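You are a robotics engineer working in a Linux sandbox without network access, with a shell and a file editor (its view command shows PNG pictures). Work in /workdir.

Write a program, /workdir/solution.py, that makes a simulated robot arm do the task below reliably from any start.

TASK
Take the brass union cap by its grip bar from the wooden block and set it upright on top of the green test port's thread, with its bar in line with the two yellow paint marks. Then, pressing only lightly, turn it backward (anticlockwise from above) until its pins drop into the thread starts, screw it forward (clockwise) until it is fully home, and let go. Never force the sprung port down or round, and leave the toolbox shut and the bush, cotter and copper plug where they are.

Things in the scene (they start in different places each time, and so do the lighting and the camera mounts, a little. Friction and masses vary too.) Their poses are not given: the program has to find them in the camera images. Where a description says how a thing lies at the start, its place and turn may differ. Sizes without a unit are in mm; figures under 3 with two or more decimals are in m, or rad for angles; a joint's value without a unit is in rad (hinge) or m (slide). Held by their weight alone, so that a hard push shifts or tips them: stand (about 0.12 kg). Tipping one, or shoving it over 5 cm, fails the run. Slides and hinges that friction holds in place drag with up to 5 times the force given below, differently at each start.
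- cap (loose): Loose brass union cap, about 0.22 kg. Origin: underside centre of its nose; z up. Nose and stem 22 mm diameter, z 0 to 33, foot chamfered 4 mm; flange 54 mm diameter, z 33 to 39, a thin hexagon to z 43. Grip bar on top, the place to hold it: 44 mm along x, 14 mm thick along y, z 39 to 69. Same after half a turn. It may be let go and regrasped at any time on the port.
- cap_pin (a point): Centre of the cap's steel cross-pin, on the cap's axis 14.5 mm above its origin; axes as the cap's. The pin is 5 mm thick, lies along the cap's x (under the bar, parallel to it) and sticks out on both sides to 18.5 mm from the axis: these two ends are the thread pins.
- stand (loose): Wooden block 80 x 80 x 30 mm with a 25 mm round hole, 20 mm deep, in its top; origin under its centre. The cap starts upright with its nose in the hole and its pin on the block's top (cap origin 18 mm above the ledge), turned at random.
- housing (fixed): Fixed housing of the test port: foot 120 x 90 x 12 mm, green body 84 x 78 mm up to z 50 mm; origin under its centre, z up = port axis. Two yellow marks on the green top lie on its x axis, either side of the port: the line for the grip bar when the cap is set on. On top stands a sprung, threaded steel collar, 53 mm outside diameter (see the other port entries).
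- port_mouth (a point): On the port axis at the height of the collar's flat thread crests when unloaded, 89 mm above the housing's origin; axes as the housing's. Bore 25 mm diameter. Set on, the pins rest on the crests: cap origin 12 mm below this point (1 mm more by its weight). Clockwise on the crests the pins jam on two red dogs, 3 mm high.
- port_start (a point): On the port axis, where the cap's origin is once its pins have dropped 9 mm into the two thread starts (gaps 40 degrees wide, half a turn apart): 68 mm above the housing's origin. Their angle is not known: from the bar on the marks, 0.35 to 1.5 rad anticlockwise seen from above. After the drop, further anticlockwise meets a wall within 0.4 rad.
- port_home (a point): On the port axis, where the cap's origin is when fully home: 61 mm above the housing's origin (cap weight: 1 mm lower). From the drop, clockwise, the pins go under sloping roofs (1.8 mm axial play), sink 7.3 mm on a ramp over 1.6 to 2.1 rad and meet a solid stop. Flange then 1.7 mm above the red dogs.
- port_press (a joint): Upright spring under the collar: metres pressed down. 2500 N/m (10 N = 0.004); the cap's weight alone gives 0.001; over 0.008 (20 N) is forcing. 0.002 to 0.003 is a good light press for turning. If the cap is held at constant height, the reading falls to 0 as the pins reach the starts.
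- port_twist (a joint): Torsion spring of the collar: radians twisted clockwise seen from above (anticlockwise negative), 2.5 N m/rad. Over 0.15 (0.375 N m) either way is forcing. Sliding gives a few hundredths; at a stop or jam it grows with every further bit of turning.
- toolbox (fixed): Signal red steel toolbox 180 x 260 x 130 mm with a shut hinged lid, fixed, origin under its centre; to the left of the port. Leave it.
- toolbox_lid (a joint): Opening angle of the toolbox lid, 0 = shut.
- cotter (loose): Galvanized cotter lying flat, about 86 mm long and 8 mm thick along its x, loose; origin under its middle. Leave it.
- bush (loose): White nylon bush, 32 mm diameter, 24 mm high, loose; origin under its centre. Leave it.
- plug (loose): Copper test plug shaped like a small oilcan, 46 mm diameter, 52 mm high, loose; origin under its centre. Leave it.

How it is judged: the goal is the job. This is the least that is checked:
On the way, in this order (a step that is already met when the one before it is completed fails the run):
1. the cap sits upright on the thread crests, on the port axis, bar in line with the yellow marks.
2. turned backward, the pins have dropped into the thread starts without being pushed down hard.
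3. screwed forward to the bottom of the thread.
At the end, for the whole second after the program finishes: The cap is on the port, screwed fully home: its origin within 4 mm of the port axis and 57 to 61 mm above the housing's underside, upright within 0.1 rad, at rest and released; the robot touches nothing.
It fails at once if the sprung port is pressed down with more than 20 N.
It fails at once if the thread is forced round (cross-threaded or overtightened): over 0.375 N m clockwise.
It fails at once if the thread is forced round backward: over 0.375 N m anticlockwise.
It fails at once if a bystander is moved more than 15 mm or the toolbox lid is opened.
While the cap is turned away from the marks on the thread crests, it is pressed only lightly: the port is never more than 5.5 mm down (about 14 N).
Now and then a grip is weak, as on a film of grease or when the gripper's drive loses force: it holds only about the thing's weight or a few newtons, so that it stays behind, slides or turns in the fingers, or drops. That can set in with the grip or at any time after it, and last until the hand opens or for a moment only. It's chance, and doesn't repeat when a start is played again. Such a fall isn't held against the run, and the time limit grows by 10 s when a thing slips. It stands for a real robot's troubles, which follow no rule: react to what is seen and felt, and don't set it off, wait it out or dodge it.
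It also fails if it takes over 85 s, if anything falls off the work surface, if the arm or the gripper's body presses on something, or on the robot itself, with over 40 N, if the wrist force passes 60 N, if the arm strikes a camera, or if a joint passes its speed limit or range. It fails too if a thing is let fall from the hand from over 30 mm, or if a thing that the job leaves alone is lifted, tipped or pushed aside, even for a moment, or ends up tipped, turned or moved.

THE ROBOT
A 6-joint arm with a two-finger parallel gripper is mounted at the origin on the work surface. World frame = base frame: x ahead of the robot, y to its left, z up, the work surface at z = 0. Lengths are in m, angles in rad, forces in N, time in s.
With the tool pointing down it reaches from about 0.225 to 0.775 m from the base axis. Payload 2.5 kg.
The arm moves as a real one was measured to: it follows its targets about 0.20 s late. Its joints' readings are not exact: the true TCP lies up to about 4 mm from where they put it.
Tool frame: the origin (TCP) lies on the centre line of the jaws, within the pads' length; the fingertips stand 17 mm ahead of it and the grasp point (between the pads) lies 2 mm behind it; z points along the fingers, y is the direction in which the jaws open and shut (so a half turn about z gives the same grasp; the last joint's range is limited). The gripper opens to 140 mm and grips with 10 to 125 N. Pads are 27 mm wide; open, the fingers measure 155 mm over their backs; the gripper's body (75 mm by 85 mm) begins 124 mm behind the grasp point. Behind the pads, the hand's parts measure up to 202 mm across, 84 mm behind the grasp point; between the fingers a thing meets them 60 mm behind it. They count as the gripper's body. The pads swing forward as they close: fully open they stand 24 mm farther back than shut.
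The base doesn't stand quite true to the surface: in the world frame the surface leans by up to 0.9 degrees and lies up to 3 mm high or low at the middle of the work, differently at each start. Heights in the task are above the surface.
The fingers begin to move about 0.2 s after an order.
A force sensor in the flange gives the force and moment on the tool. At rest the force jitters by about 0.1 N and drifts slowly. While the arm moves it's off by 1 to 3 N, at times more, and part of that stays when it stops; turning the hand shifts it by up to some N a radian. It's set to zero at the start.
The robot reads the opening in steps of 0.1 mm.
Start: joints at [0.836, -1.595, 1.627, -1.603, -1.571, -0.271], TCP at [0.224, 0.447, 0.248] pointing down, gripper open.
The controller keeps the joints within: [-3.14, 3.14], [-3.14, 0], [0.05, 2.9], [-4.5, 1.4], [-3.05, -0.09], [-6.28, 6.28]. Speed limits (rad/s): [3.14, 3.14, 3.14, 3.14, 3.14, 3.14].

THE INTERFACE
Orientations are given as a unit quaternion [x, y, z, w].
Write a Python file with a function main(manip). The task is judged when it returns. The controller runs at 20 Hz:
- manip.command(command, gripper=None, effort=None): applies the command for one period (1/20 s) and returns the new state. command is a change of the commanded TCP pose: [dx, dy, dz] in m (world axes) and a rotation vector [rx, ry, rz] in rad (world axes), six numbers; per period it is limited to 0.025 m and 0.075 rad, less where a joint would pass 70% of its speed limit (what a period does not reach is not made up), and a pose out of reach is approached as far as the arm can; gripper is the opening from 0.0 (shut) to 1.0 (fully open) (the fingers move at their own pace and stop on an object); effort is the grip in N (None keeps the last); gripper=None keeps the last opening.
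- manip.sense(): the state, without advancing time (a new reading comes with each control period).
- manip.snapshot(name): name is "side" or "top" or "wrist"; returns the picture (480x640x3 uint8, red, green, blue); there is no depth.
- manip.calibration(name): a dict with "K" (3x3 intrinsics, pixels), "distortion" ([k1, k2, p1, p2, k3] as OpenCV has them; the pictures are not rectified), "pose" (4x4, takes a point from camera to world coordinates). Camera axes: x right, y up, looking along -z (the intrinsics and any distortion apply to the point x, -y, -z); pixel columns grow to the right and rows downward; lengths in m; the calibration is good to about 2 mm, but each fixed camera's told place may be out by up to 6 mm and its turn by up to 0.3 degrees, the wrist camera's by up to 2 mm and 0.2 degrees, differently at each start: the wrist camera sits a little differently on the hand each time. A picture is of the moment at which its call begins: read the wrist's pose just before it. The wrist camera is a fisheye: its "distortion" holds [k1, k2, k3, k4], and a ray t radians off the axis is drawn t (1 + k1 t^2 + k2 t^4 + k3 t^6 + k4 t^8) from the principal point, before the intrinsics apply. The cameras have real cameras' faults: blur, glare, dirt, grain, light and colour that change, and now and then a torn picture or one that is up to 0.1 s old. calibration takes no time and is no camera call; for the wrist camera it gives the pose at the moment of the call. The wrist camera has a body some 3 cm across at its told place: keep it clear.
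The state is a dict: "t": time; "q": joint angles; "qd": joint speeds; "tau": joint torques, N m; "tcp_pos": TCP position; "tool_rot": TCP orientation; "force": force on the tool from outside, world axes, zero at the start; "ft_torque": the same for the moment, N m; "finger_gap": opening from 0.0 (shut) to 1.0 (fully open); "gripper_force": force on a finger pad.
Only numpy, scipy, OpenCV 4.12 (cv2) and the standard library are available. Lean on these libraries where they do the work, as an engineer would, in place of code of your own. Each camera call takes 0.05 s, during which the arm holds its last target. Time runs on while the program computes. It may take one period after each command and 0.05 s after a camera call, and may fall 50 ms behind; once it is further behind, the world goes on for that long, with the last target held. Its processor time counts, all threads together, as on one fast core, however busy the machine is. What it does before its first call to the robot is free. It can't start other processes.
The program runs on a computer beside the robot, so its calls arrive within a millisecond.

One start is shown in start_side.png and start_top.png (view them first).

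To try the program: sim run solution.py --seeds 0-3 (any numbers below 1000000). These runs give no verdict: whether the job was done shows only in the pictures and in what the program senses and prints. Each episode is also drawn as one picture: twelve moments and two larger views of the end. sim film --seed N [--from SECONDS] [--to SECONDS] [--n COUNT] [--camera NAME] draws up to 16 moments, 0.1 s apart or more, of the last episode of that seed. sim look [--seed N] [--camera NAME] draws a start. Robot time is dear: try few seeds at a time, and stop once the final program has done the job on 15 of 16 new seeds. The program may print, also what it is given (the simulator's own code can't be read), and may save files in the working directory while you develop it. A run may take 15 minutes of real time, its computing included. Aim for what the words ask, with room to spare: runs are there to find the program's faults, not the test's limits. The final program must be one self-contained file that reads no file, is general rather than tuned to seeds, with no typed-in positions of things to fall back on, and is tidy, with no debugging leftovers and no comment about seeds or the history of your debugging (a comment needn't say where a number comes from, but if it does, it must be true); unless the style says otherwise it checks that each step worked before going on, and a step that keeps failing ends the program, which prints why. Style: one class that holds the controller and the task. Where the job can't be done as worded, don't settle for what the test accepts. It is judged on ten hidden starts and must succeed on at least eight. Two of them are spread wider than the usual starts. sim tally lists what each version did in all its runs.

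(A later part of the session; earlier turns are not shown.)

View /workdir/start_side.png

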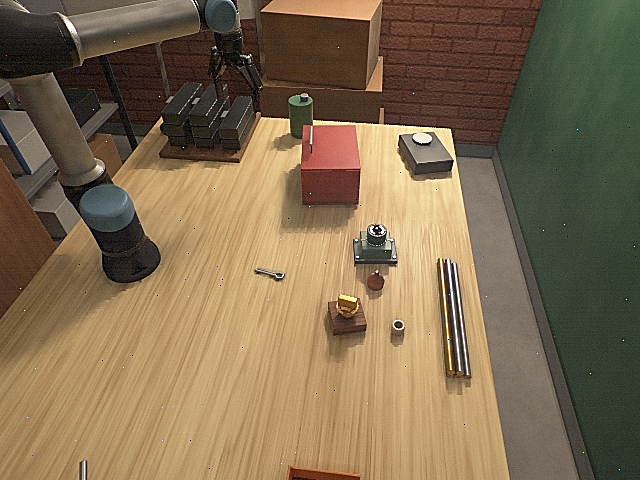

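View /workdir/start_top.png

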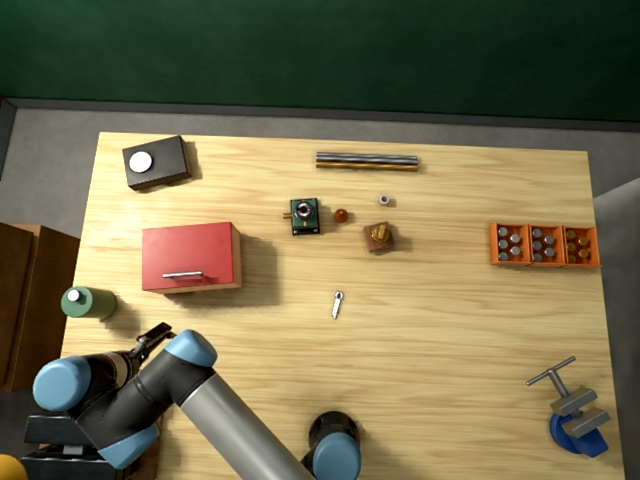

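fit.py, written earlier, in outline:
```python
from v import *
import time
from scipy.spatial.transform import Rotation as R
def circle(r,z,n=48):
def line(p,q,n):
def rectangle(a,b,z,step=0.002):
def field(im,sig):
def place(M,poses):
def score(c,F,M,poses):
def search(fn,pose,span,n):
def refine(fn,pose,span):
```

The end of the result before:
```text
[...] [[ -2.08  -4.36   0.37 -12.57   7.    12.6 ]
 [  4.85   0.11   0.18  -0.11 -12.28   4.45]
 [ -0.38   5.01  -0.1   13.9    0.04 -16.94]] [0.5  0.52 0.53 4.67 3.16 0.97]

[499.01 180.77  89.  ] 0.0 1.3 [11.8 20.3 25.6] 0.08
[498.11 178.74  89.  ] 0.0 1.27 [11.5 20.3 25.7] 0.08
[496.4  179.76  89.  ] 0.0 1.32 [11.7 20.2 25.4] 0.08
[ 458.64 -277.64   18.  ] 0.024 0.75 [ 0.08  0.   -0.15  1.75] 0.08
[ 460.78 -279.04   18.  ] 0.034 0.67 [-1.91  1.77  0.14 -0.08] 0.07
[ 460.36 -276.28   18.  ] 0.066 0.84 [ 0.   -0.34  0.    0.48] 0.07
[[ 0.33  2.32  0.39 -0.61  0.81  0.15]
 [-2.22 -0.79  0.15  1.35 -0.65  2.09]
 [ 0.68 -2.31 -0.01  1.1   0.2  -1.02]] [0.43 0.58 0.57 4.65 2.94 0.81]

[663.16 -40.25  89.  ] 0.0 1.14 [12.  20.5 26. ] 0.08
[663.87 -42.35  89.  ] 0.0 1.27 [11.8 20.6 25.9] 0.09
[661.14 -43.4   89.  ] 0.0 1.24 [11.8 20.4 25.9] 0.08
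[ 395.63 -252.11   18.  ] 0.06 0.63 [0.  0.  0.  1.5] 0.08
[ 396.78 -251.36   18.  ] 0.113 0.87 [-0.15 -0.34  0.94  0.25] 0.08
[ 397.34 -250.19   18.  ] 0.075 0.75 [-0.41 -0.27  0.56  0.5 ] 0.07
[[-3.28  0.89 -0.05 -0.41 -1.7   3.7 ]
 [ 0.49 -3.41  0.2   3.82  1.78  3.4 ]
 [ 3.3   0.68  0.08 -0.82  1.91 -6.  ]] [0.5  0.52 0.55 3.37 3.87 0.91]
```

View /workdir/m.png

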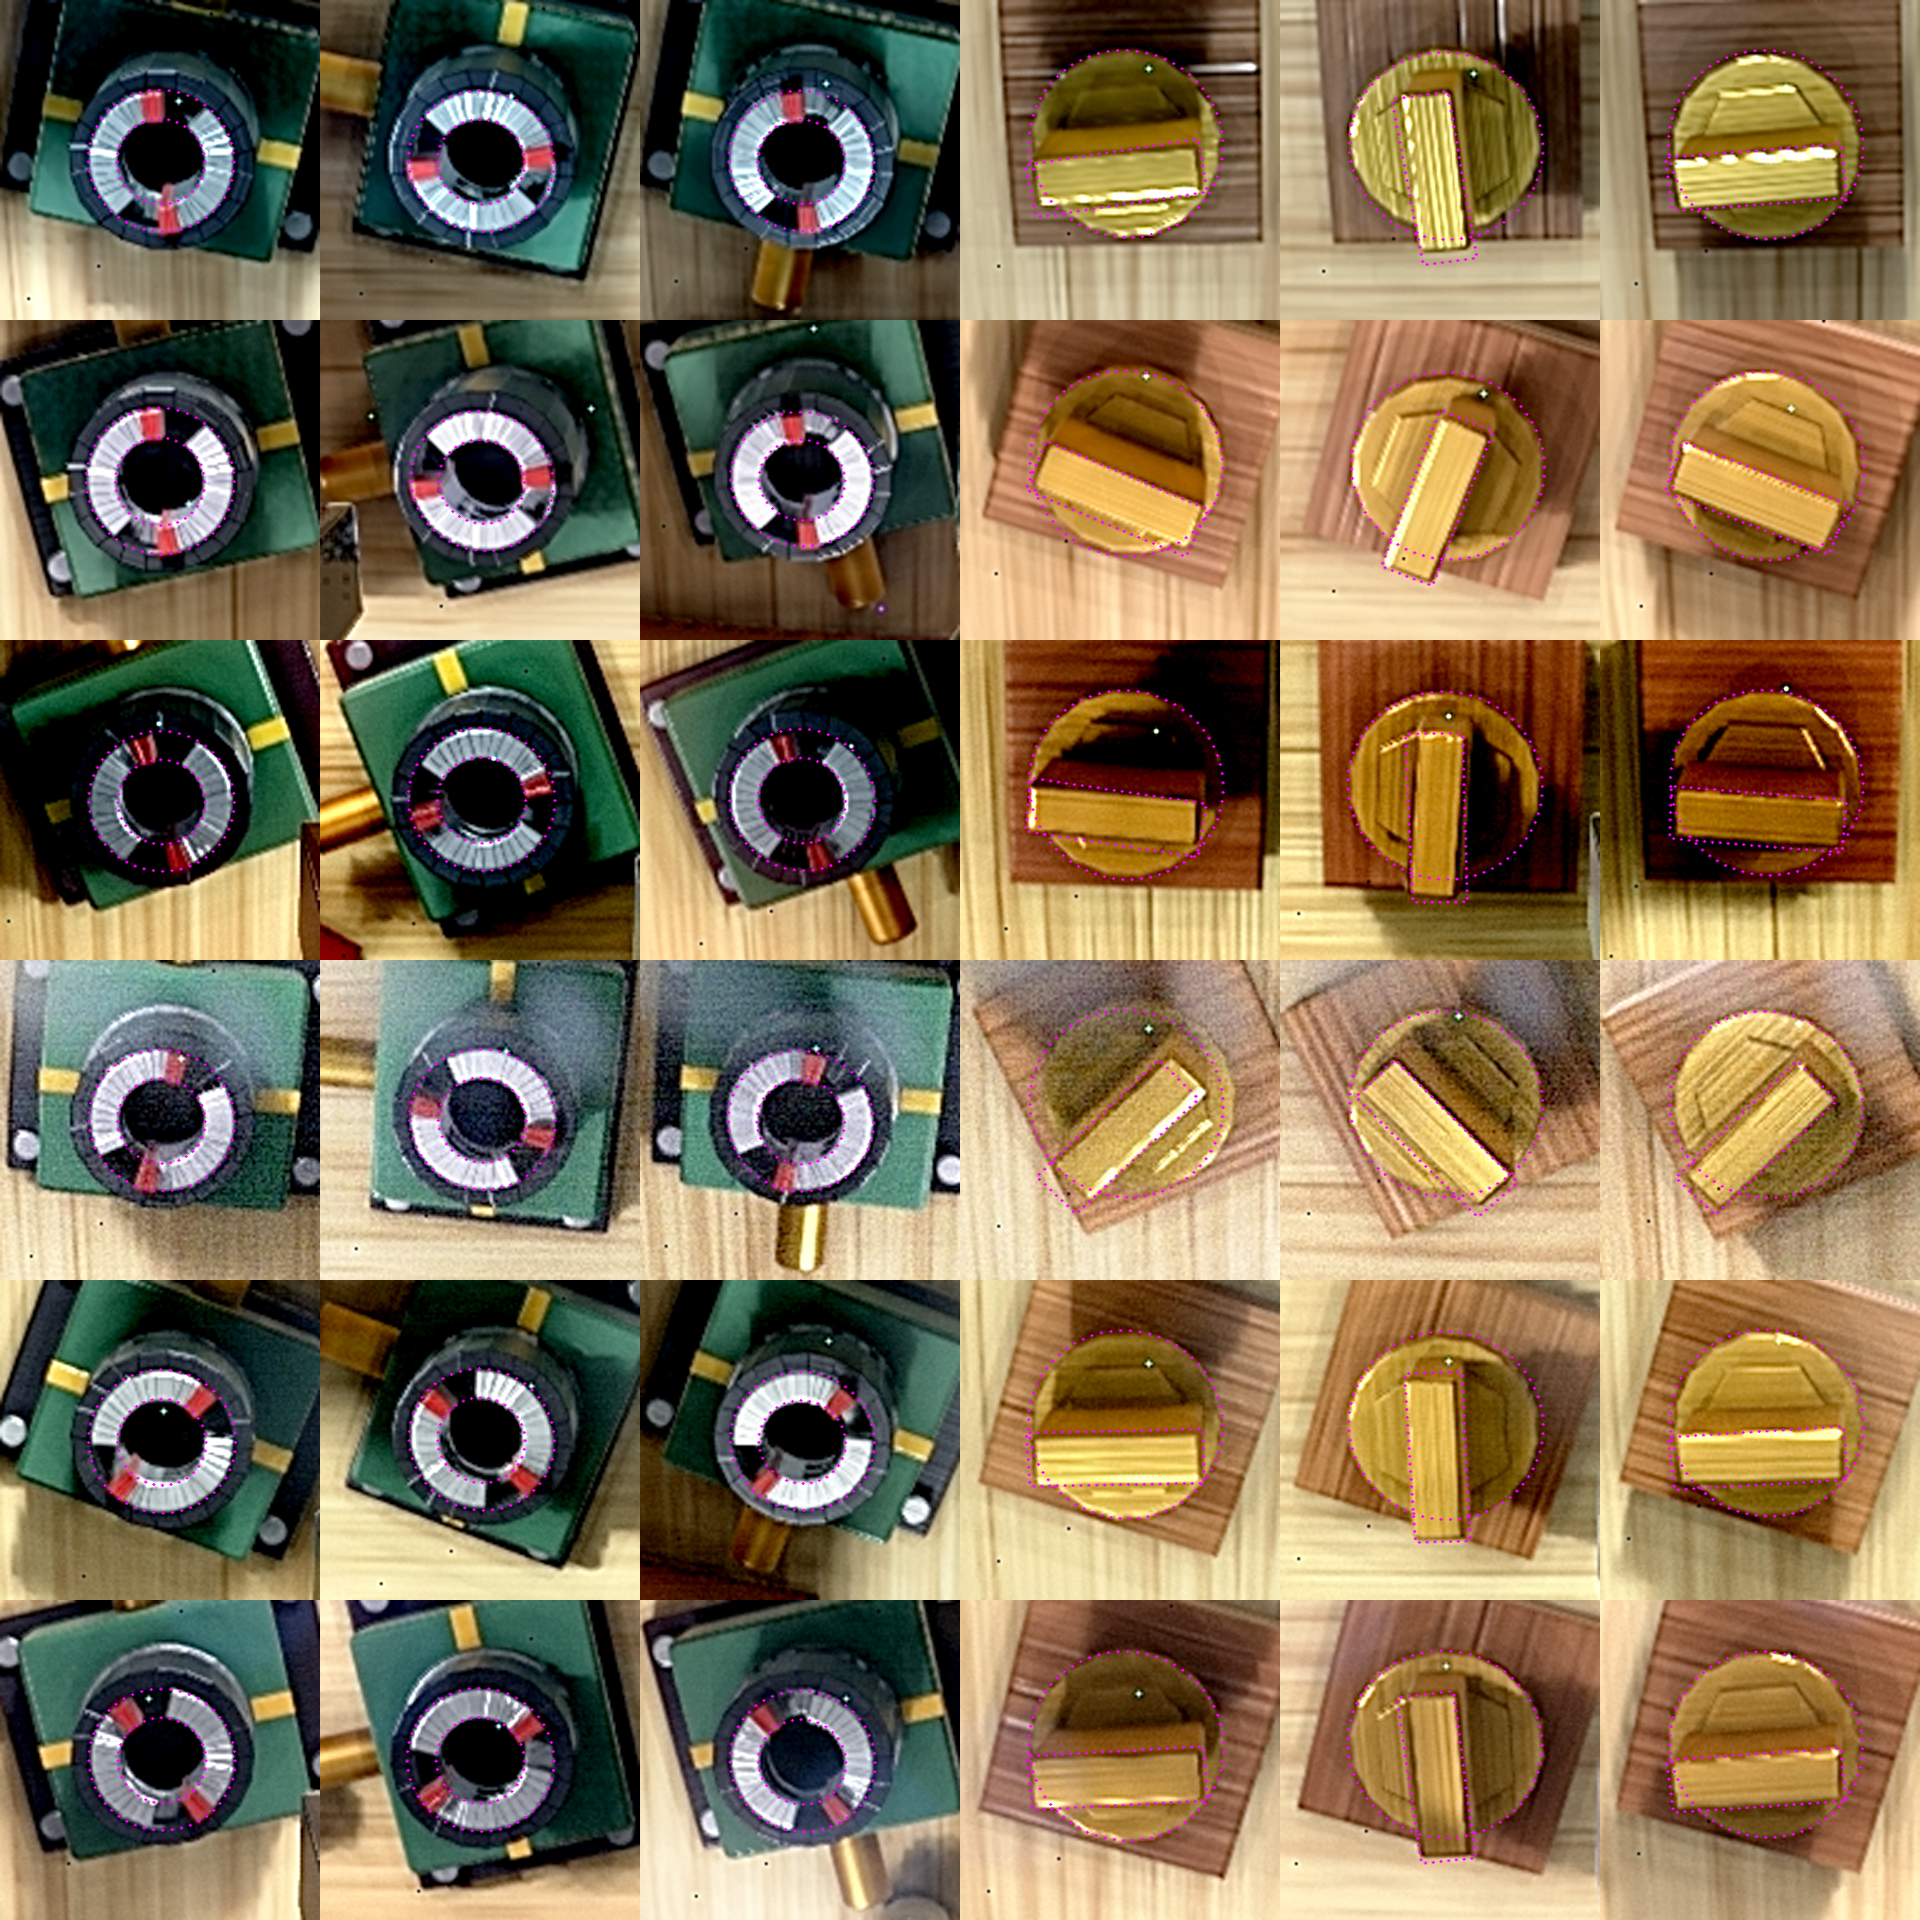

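```bash
cd /workdir; cat > fit2.py <<'E'
from fit import *
np.set_printoptions(precision=2,suppress=True,linewidth=200)
for f in sorted(glob.glob('d/b_*')):
    D,L=pickle.load(open(f,'rb'));print()
    for k,(n,c,im,s) in enumerate(D[5:]):
        F=field(im,1.0);F2=field(im,1.6)
        p=np.r_[s['tcp_pos'][:2],0.018,0,0,0]
        p,_=search(lambda C:score(c,F2,circle(0.0263,0.039,64),C),p,[.04,.04,0,0,0,0],55)
        p,_=search(lambda C:score(c,F2,CAP,C),p,[.002,.002,0,1.57,0,0],[3,3,1,61,1,1])
        o=[(refine(lambda C:score(c,F,circle(r,.039,64),C),p,[.0015,.0015,0,0,0,0]),r) for r in np.arange(.025,.028,.0002)]
        (pf,sf),r=max(o,key=lambda x:x[0][1])
        o=[(refine(lambda C:score(c,F,rectangle(a,b,.069),C),p,[.002,.002,0,0.1,0,0]),a,b) for a in np.arange(.020,.023,.0004) for b in np.arange(.0055,.0076,.0004)]
        (pb,sb),a,b=max(o,key=lambda x:x[0][1])
        Rt=R.from_quat(s['tool_rot']).as_matrix()
        print(pf[:2]*1e3,round(sf,2),round(r*1e3,1),'bar',((pb-pf)[:3]@Rt)[:2]*1e3,round(pb[3],3),round(sb,2),np.array([a,b])*1e3)
E
python3 fit2.py
```

```text

[ 470.67 -277.51] 0.95 26.4 bar [0.14 0.14] 0.082 1.45 [20.   5.9]
[ 472.12 -275.93] 1.11 26.0 bar [-0.59 -0.13] 0.082 1.22 [20.4  5.9]
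[ 470.19 -274.29] 1.3 26.0 bar [0.71 0.15] 0.082 1.56 [20.   6.3]

[ 589.11 -311.15] 0.87 26.4 bar [-0.36 -0.06] -0.411 1.15 [20.4  5.9]
[ 589.37 -309.62] 0.78 26.4 bar [ 0.52 -0.43] -0.399 1.43 [20.8  6.3]
[ 588.11 -308.96] 0.87 26.2 bar [0.2  0.95] -0.389 1.28 [20.   6.3]

[ 516.36 -364.01] 0.82 26.4 bar [ 0.47 -1.15] -0.084 1.22 [20.8  5.5]
[ 515.41 -362.38] 0.95 26.4 bar [1.16 0.41] -0.082 1.18 [20.8  5.5]
[ 514.   -363.74] 0.9 26.4 bar [0.36 0.25] -0.058 1.21 [20.4  5.9]

[ 509.81 -291.34] 0.51 27.8 bar [4.49 3.04] 0.76 1.3 [20.4  6.3]
[ 506.44 -296.39] 0.68 27.0 bar [ 1.35 -0.09] 0.753 1.47 [20.   5.5]
[ 507.44 -295.63] 0.81 26.2 bar [0.06 0.59] 0.767 1.22 [20.   5.5]

[ 458.26 -277.46] 0.88 26.2 bar [-0.59 -0.18] 0.02 1.38 [20.   5.9]
[ 459.81 -278.19] 0.86 26.2 bar [ 0.01 -0.54] 0.037 1.13 [20.4  5.9]
[ 460.96 -276.72] 0.98 26.2 bar [ 1.09 -0.25] 0.032 1.47 [20.   6.3]

[ 395.53 -251.9 ] 0.65 27.0 bar [-0.59 -0.6 ] 0.047 1.07 [20.4  5.9]
[ 396.86 -251.78] 0.93 26.6 bar [ 0.11 -0.05] 0.04 1.28 [20.8  5.5]
[ 396.71 -250.36] 0.78 26.6 bar [0.47 0.48] 0.082 1.13 [20.4  5.9]
```

```bash
cd /workdir; cat > solution.py <<'E'
"""Fit the brass union cap to the sprung test port."""
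from collections import namedtuple

import cv2
import numpy as np
from scipy.spatial.transform import Rotation

# Heights above the work surface, m.
CAP_ON_STAND = 0.018
MARKS = 0.050
MOUTH = 0.089
SURVEY = 0.195

# Heights of the cap's origin relative to the port mouth, m.
ON_CRESTS = -0.012
IN_STARTS = -0.021
HOME = -0.028
CARRY = 0.028

GRIP_HEIGHT = 0.065
STROKE = 0.140
BAR_THICKNESS = 0.014
GRIP_FORCE = 60.0

PRESS_STIFFNESS = 2500.0
TWIST_STIFFNESS = 2.5
SIDE_STIFFNESS = 15000.0
PRESS = 5.0
TORQUE_CAP = 0.23
TORQUE_STOP = 0.17

View = namedtuple("View", "camera picture tool")


def wrap(angle, period=2 * np.pi):
    return (angle + period / 2) % period - period / 2


def turn_z(angle):
    return Rotation.from_euler("z", angle).as_matrix()


def circle(radius, z, count):
    a = np.linspace(0, 2 * np.pi, count, endpoint=False)
    c, s = np.cos(a), np.sin(a)
    return np.c_[radius * c, radius * s, 0 * a + z, -s, c, 0 * a]


def rectangle(half_x, half_y, z, step=0.0015):
    xs, ys = (np.linspace(-h, h, int(2 * h / step) + 2)[1:-1] for h in (half_x, half_y))
    return np.array([(x, side * half_y, z, 1, 0, 0) for x in xs for side in (-1, 1)]
                    + 2 * [(side * half_x, y, z, 0, 1, 0) for y in ys for side in (-1, 1)])


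CREST_EDGES = np.vstack([circle(0.0121, 0, 32), circle(0.0206, 0, 56)])
FLANGE_EDGES = circle(0.0263, 0.039, 72)
CAP_EDGES = np.vstack([FLANGE_EDGES, rectangle(0.0204, 0.0059, 0.069)])


def project(camera, points):
    pose, k, d = camera["pose"], camera["K"], camera["distortion"]
    x, y, z = np.moveaxis((points - pose[:3, 3]) @ pose[:3, :3] * [1, -1, -1], -1, 0)
    r = np.hypot(x, y) + 1e-12
    if len(d) == 4:
        t = np.arctan2(r, z)
        scale = t * np.polyval([d[3], d[2], d[1], d[0], 1], t * t) / r
    else:
        scale = np.polyval([d[4], d[1], d[0], 1], (r / z) ** 2) / z
    return np.stack([k[0, 0] * x * scale + k[0, 2], k[1, 1] * y * scale + k[1, 2]], -1)


def sample(camera, image, points):
    pixels = project(camera, points).astype(np.float32)
    return cv2.remap(image, pixels, None, cv2.INTER_LINEAR, borderMode=cv2.BORDER_REPLICATE)


def edge_field(picture, blur):
    image = cv2.GaussianBlur(np.sqrt(cv2.medianBlur(picture, 3).astype(np.float32) + 4), (0, 0), blur)
    image = cv2.transform(image, np.array([[0.58, 0.58, 0.58], [1.4, -1.4, 0], [0.8, 0.8, -1.6]]))
    gx, gy = cv2.Sobel(image, -1, 1, 0, scale=1 / 8), cv2.Sobel(image, -1, 0, 1, scale=1 / 8)
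    xx, yy, xy = (cv2.transform(a, np.ones((1, 3))) for a in (gx * gx, gy * gy, gx * gy))
    weight = (xx + yy + 0.01) ** -0.75
    return cv2.merge([(yy - xx) * weight, -2 * xy * weight])


def edge_match(camera, field, edges, poses):
    turns = Rotation.from_euler("ZYX", poses[:, 3:]).as_matrix().transpose(0, 2, 1)
    points = edges[:, :3] @ turns + poses[:, None, :3]
    pixels = project(camera, points)
    a, b = np.moveaxis(project(camera, points + 1e-3 * edges[:, 3:] @ turns) - pixels, -1, 0)
    seen = cv2.remap(field, pixels.astype(np.float32), None, cv2.INTER_LINEAR)
    return ((seen[..., 0] * (a * a - b * b) + seen[..., 1] * 2 * a * b) / (a * a + b * b + 1e-9)).mean(1)


def search(camera, field, edges, pose, span, count=5, rounds=1):
    for level in range(rounds):
        axes = [np.linspace(-s, s, n) * 0.45 ** level if s else [0.0]
                for s, n in zip(span, np.broadcast_to(count, 6))]
        poses = pose + np.stack(np.meshgrid(*axes), -1).reshape(-1, 6)
        scores = edge_match(camera, field, edges, poses)
        pose = poses[scores.argmax()]
    return pose, scores.max()


def fit_crests(view, guess, reach):
    pose = np.r_[guess, 0, 0, 0]
    pose, _ = search(view.camera, edge_field(view.picture, 1.5), CREST_EDGES, pose,
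                     [reach, reach, 0, 0, 0, 0], int(reach / 0.0007) + 1)
    pose, score = search(view.camera, edge_field(view.picture, 1.0), CREST_EDGES, pose,
                         [0.0015, 0.0015, 0, 0, 0, 0], rounds=4)
    return pose[:3], score


def fit_cap(view, guess, reach):
    coarse, fine = edge_field(view.picture, 1.5), edge_field(view.picture, 1.0)
    pose, _ = search(view.camera, coarse, FLANGE_EDGES, np.r_[guess, 0, 0, 0],
                     [reach, reach, 0, 0, 0, 0], int(reach / 0.0007) + 1)
    pose, _ = search(view.camera, coarse, CAP_EDGES, pose,
                     [0.0045, 0.0045, 0, np.pi / 2, 0, 0], [7, 7, 1, 41, 1, 1])
    return search(view.camera, fine, CAP_EDGES, pose, [0.0015, 0.0015, 0, 0.08, 0, 0], rounds=4)


def ring_mean(image, inner, outer, cell):
    n = int(outer / cell) + 1
    r = np.hypot(*np.mgrid[-n:n + 1, -n:n + 1]) * cell
    kernel = ((r >= inner) & (r <= outer)).astype(np.float32)
    return cv2.filter2D(image, -1, kernel / kernel.sum())


def colour_evidence(view, grid, reachable, cell):
    plan = sample(view.camera, cv2.GaussianBlur(view.picture, (0, 0), 0.7), grid)
    colour = np.log(plan.astype(np.float32) + 12)
    r, g, b = cv2.split(colour - np.median(colour[reachable], 0))

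    def stands_out(image, centre, surround):
        return np.maximum(ring_mean(image, *centre, cell) - ring_mean(image, *surround, cell), 0)

    green = np.maximum(g - r - 0.5 * np.maximum(b - g, 0), 0)
    brass = np.maximum(g - b - 0.5 * np.abs(r - g), 0)
    port = stands_out(green, (0.025, 0.045), (0.07, 0.09)) * stands_out(-r, (0, 0.05), (0.07, 0.09))
    cap = stands_out(brass, (0, 0.025), (0.04, 0.06)) * stands_out(-g, (0.025, 0.042), (0.06, 0.08))
    return np.sqrt([port, cap])


def marks_direction(views, mouth):
    angles = np.radians(np.arange(-90, 90, 0.25))
    along = np.c_[np.cos(angles), np.sin(angles), 0 * angles][:, None]
    across = np.c_[-np.sin(angles), np.cos(angles), 0 * angles][:, None]
    radii = np.r_[np.linspace(0.031, 0.038, 8), -np.linspace(0.031, 0.038, 8)][:, None]
    centre = mouth + [0, 0, MARKS - MOUTH]
    score = np.zeros(len(angles))
    for view in views:
        r, g, b = cv2.split(np.log(cv2.GaussianBlur(view.picture, (0, 0), 0.8).astype(np.float32) + 12))
        yellow = np.minimum(r, g) - b
        for offset in np.arange(-0.0075, 0.008, 0.001):
            strip = sample(view.camera, yellow, centre + radii * along + offset * across)
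            score += strip.mean(1) * (1 if abs(offset) < 0.004 else -1) / (8 * len(views))
    return angles[score.argmax()], score.max()


class CapFitter:
    def __init__(self, manip):
        self.manip = manip
        self.state = manip.sense()
        self.yaw = 0.0
        self.read()
        self.goal, self.goal_yaw = self.pos.copy(), self.yaw
        self.free_readings = []
        self.bias = np.zeros((3, 6))
        self.camera_shift = np.zeros(3)

    def read(self):
        self.pos = np.array(self.state["tcp_pos"])
        self.tool = Rotation.from_quat(self.state["tool_rot"]).as_matrix()
        self.yaw += wrap(np.arctan2(self.tool[1, 0], self.tool[0, 0]) - self.yaw)
        self.raw = np.r_[self.state["force"], self.state["ft_torque"]]
        self.gap = self.state["finger_gap"] * STROKE

    def step(self, goal=None, yaw=None, gap=None):
        shift = np.zeros(3) if goal is None else goal - self.goal
        turn = 0.0 if yaw is None else yaw - self.goal_yaw
        self.goal, self.goal_yaw = self.goal + shift, self.goal_yaw + turn
        self.state = self.manip.command(np.r_[shift, 0, 0, turn], None if gap is None else gap / STROKE, GRIP_FORCE)
        self.read()
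        if self.free_readings is not None:
            self.free_readings.append(np.r_[self.yaw, self.raw])

    def move(self, goal, yaw=None, gap=None, speed=0.4, settle=True):
        start, start_yaw = self.goal, self.goal_yaw
        goal, yaw = np.array(goal), start_yaw if yaw is None else yaw
        distance = np.linalg.norm(goal - start)
        duration = max(1.5 * distance / speed, 1.5 * abs(yaw - start_yaw) / 1.4, np.sqrt(6 * distance / 1.5), 0.2)
        for u in np.linspace(0, 1, int(np.ceil(duration * 20)) + 1)[1:]:
            u = u * u * (3 - 2 * u)
            self.step(start + u * (goal - start), start_yaw + u * (yaw - start_yaw), gap)
        if settle:
            for _ in range(20):
                self.step()
                if np.linalg.norm(self.pos - goal) < 0.0002 and abs(self.yaw - yaw) < 0.001:
                    break

    def set_jaws(self, gap):
        gaps = []
        for _ in range(50):
            self.step(gap=gap)
            gaps.append(self.gap)
            if len(gaps) > 7 and np.ptp(gaps[-3:]) < 0.00025:
                break

    def wrench(self):
        return self.raw - np.array([1, np.cos(self.yaw), np.sin(self.yaw)]) @ self.bias

    def mean_wrench(self, count=6):
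        readings = []
        for _ in range(count):
            self.step()
            readings.append(self.wrench())
        return np.mean(readings, 0)

    def fit_bias(self):
        data = np.array(self.free_readings)
        basis = np.c_[np.ones(len(data)), np.cos(data[:, 0]), np.sin(data[:, 0])]
        self.bias = np.linalg.lstsq(basis, data[:, 1:], rcond=None)[0]
        self.free_readings = None

    def look(self, name="wrist", frames=3):
        camera = self.manip.calibration(name)
        picture = np.median([self.manip.snapshot(name) for _ in range(frames)], 0).astype(np.uint8)
        view = View(camera, picture, self.tool)
        return self.corrected(view) if name == "wrist" else view

    def corrected(self, view):
        pose = np.array(view.camera["pose"])
        pose[:3, 3] += view.tool @ self.camera_shift
        return view._replace(camera={**view.camera, "pose": pose})

    def find_roughly(self):
        cell = 0.004
        x, y = np.meshgrid(np.arange(0.15, 0.9, cell), np.arange(-0.7, 0.7, cell))
        grid = np.dstack([x, y, 0 * x + MARKS])
        reachable = (np.hypot(x, y) < 0.79) & (x > 0.225)
        top, side = (colour_evidence(self.look(name), grid, reachable, cell) for name in ("top", "side"))
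        return [grid.reshape(-1, 3)[m.argmax(), :2] for m in (top + 0.02) * (side + 0.06) * reachable]

    def survey_port(self, guess):
        views, points = [], []
        centre = np.r_[guess, MOUTH]
        camera_arm = self.tool.T @ (self.manip.calibration("wrist")["pose"][:3, 3] - self.pos)
        for yaw, overhead in ((np.pi / 2, False), (0, True), (0, False), (-np.pi / 2, False)):
            back = camera_arm[:2] * [1, -1] if overhead else 0
            self.move(np.r_[centre[:2] - back, SURVEY], yaw, gap=0.07)
            view = self.look()
            point, score = fit_crests(view, centre, 0.008 if views else 0.05)
            print("crest", point, score)
            centre = point
            views.append(view)
            points.append(point)
        rows, values = [np.diag([0, 0, 0.03, 0.1, 0.1])], [np.zeros(5)]
        for view, point in zip(views, points):
            ray = point - view.camera["pose"][:3, 3]
            rows.append(np.c_[np.eye(2), -ray[:2] / ray[2], -view.tool[:2, :2]])
            values.append(point[:2])
        rows, values = np.vstack(rows), np.concatenate(values)
        fit = np.linalg.lstsq(rows, values, rcond=None)[0]
        print("fit", fit, (rows @ fit - values)[5:] * 1e3)
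        self.mouth = fit[:3] + [0, 0, MOUTH]
        self.camera_shift = np.r_[fit[3:], 0]
        self.marks, contrast = marks_direction([self.corrected(v) for v in views], self.mouth)
        print("marks", self.marks, contrast)

    def survey_cap(self, guess):
        z = self.mouth[2] - MOUTH + CAP_ON_STAND
        self.move(np.r_[guess, 0.165])
        views = [self.look()]
        pose, score = fit_cap(views[0], np.r_[guess, z], 0.035)
        poses = [pose]
        print("cap", pose, score)
        yaw = self.marks + wrap(pose[3] - self.marks, np.pi)
        camera_arm = self.tool.T @ (self.manip.calibration("wrist")["pose"][:3, 3] - self.pos)
        for back in (1.2, 0):
            self.move(np.r_[pose[:2] - back * (turn_z(yaw) @ (camera_arm * [1, -1, 0]))[:2], 0.135], yaw, gap=0.06)
            views.append(self.look())
            pose, score = fit_cap(views[-1], pose[:3], 0.006)
            poses.append(pose)
            print("cap", pose, score)
        rows, values = [[[0, 0, 0.08]]], [[0]]
        for view, pose in zip(views, poses):
            ray = pose[:3] + [0, 0, 0.06] - view.camera["pose"][:3, 3]
            rows.append(np.c_[np.eye(2), -ray[:2] / ray[2]])
            values.append(pose[:2])
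        rows, values = np.vstack(rows), np.concatenate(values)
        fit = np.linalg.lstsq(rows, values, rcond=None)[0]
        print("fit", fit, (rows @ fit - values)[1:] * 1e3)
        return fit + [0, 0, z], yaw + np.mean([wrap(p[3] - yaw, np.pi) for p in poses])

    def comply(self, direction=0, lead=0.08, press=PRESS):
        wrench = self.wrench()
        side = wrench[:2] * max(0, 1 - 1.2 / (np.linalg.norm(wrench[:2]) + 1e-9))
        goal = self.pos + np.r_[side / SIDE_STIFFNESS, (wrench[2] - press) / PRESS_STIFFNESS]
        torque = -direction * wrench[5]
        yaw = self.yaw + direction * min(lead, (TORQUE_CAP - torque) / TWIST_STIFFNESS) if direction else None
        self.step(self.goal + np.array([0.4, 0.4, 0.6]) * (goal - self.goal), yaw)
        return wrench[2], torque

    def height(self):
        return self.pos[2] - GRIP_HEIGHT - self.mouth[2] + self.wrench()[2] / PRESS_STIFFNESS

    def seat(self):
        forces, heights = [], []
        for _ in range(120):
            forces.append(self.comply()[0])
            heights.append(self.height())
            if len(forces) > 5 and np.mean(forces[-4:]) > 0.75 * PRESS:
                break
        return np.mean(heights[-3:])

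    def run(self):
        port, cap = self.find_roughly()
        self.survey_port(port)
        cap, yaw = self.survey_cap(cap)
        self.fit_bias()
        self.move(cap + [0, 0, GRIP_HEIGHT], yaw, gap=0.04, speed=0.12)
        self.bias[0] += self.mean_wrench()
        self.look()
        self.set_jaws(0)
        print("grip", self.gap, self.mean_wrench(), self.state["t"])
        self.look()
        carry = self.mouth[2] + CARRY + GRIP_HEIGHT
        self.move(self.goal + [0, 0, 0.008])
        print("lift", self.gap, self.mean_wrench())
        self.look()
        self.move(np.r_[cap[:2], carry], settle=False)
        self.move(np.r_[self.mouth[:2], carry], self.marks, speed=0.3)
        self.look()
        self.move(self.mouth + [0, 0, GRIP_HEIGHT + 0.005])
        w = self.mean_wrench()
        print("hover", self.gap, w, self.state["t"])
        self.bias[0] += w
        crest = self.seat()
        print("crest", crest, self.pos[:2] - self.mouth[:2], self.state["t"])
        self.look()
        for _ in range(250):
            force, torque = self.comply(+1, 0.07)
            if torque > TORQUE_STOP or self.height() < crest - 0.004:
                break
        print("drop", self.yaw - self.marks, torque, self.state["t"])
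        print("starts", self.seat() - crest, self.state["t"])
        self.look()
        begin = self.yaw
        for _ in range(300):
            force, torque = self.comply(-1)
            if torque > TORQUE_STOP:
                break
        print("home", begin - self.yaw, self.height() - crest, torque, self.state["t"])
        self.move(self.pos + [0, 0, (force - 2.2) / PRESS_STIFFNESS], self.yaw + torque / TWIST_STIFFNESS * 0.8)
        print(self.mean_wrench())
        self.look()
        self.set_jaws(0.04)
        self.look()
        self.move(np.r_[self.goal[:2], SURVEY])
        print("final", fit_cap(self.look(), self.mouth + [0, 0, HOME - 0.001], 0.004), self.mouth, self.yaw)


def main(manip):
    CapFitter(manip).run()
E
cat > harness.txt <<'E'


import pickle as _p, time as _t
_main = main
class _Rec:
    def __init__(s, m): s.m=m; s.L=[]; s.D=[]; s.last=None
    def sense(s): return s.m.sense()
    def calibration(s,n): return s.m.calibration(n)
    def snapshot(s,n): return s.m.snapshot(n)
    def command(s,c,gripper=None,effort=None): return s.m.command(c,gripper,effort)
def main(manip):
    np.set_printoptions(precision=4,suppress=True,linewidth=200)
    L=[];D=[];step=CapFitter.step;look=CapFitter.look;me=[]
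    def st(self,*a,**k):
        step(self,*a,**k);me[:]=[self]
        L.append(np.r_[self.state['t'],self.pos,self.yaw,self.goal,self.goal_yaw,self.wrench(),self.gap,self.state['gripper_force']])
    def lk(self,*a,**k):
        v=look(self,*a,**k);D.append((self.state['t'],v.camera,v.picture,v.tool,self.pos,self.gap));return v
    CapFitter.step=st;CapFitter.look=lk
    #HOOK
    try: _main(manip)
    finally:
        n='d/r_%d.pkl'%(_t.time()*1000);print(n)
        _p.dump((np.array(L),D,{k:v for k,v in me[0].__dict__.items() if isinstance(v,(float,np.ndarray))}),open(n,'wb'))
E
cat solution.py harness.txt > dev.py; sim run dev.py --seeds 1-2
```

```text
seed 1: ran (62.18 s, 0.28 s of it while the program computed)
  peaks (forces smoothed over 0.04 s; joint_speed as a share of its limit): {'wrist_N': 6.72, 'joint_speed': 0.47}
  printed:
    crest [0.3531 0.7041 0.089 ] 0.3136780949177689
    crest [0.3585 0.7147 0.089 ] 0.24677653245675682
    crest [0.3552 0.7166 0.089 ] 0.24519842787007626
    crest [0.3606 0.7261 0.089 ] 0.24014005889583176
    fit [0.36   0.7131 0.0262 0.0027 0.001 ] [ 2.8203  2.8204 -0.8301  0.3162 -4.7941 -0.3087  2.804  -2.8279]
    marks -1.0297442586766545 0.03480326081626117
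    cap [ 0.5156 -0.3731  0.0442 -0.1046  0.      0.    ] 0.6521626716708402
    cap [ 0.5185 -0.3634  0.0442 -0.0605  0.      0.    ] 0.5912724680351328
    cap [ 0.5241 -0.3687  0.0442 -0.0785  0.      0.    ] 0.6911339990911596
    fit [ 0.5184 -0.3655 -0.0223] [ 0.5533  1.9638 -1.6171 -2.5635  1.0638  0.5997]
    grip 0.010579 [ 0.0386  0.417   2.4622  0.2535 -0.0485 -0.028 ] 18.875
    lift 0.010579 [-0.0451 -0.4623 -3.3411  0.0054  0.0285 -0.0162]
    hover 0.010579 [-0.0148 -0.4491 -2.85   -0.0194  0.0062 -0.0101] 29.025
    crest -0.04322102988469789 [-0.0016 -0.0021] 35.025
    drop 0.09564034325157356 0.0065138995706315594 35.575
    starts -0.05158046359506645 41.575
    home 4.517268466596399 -0.06532734915265188 -0.011702822631145915 56.725
    [-0.0028  0.9508  0.0198 -0.0097 -0.0317  0.009 ]
    final (array([0.357 , 0.7165, 0.0862, 0.8915, 0.    , 0.    ]), np.float64(0.1746681037552437)) [0.36   0.7131 0.1152] -5.344913636285165
    d/r_1799214209785.pkl
seed 2: ran (41.28 s, 0.18 s of it while the program computed)
  peaks (forces smoothed over 0.04 s; joint_speed as a share of its limit): {'wrist_N': 3.66, 'joint_speed': 0.46}
  printed:
    crest [0.549  0.1381 0.089 ] 1.3387681735312347
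    crest [0.5474 0.1383 0.089 ] 1.494038497957906
    crest [0.5481 0.1379 0.089 ] 1.3240044524487489
    crest [0.5482 0.1389 0.089 ] 1.4202017796040207
    fit [ 0.5486  0.1385 -0.003   0.0012 -0.0002] [ 0.0171 -0.0459  0.0122 -0.0475  0.0213  0.1176 -0.0506 -0.0242]
    marks -0.31852258848896514 0.6793940161005594
    cap [ 0.5779 -0.2193  0.015   0.2877  0.      0.    ] 1.0854128711953386
    cap [ 0.5775 -0.2178  0.015   0.2998  0.      0.    ] 1.1863157267804165
    cap [ 0.5796 -0.218   0.015   0.2922  0.      0.    ] 0.9599334174895737
    fit [ 0.578  -0.2179 -0.005 ] [-0.1627  0.0492  0.2192 -0.1274 -0.0565  0.0781]
    grip 0.011175 [ 0.0047 -0.2931  1.982  -0.0482 -0.0416 -0.0123] 17.2333
    lift 0.011175 [ 0.205  -0.1924 -3.5024  0.0248  0.0069 -0.0052]
    hover 0.011175 [-0.0329 -0.2645 -2.6777 -0.0019 -0.0055 -0.0024] 23.6833
    crest -0.01301304574222739 [-0.0012  0.    ] 26.3833
    drop 0.6271626216547788 -0.003494823883765461 28.7833
    starts -0.00893091268573708 29.7833
    home 1.9438080006567038 -0.015563954923509852 0.17788473557527273 36.6833
    [-0.5024  0.1925  2.4096 -0.0311  0.3612  0.0676]
    final (array([ 0.5483,  0.1399,  0.057 , -1.4886,  0.    ,  0.    ]), np.float64(1.3199801327827674)) [0.5486 0.1385 0.086 ] -1.5176279999337399
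    d/r_1799214192807.pkl
seed 1 drawn, picture: /workdir/pics/film_31_1.png
seed 2 drawn, picture: /workdir/pics/film_31_2.png
2 run
```

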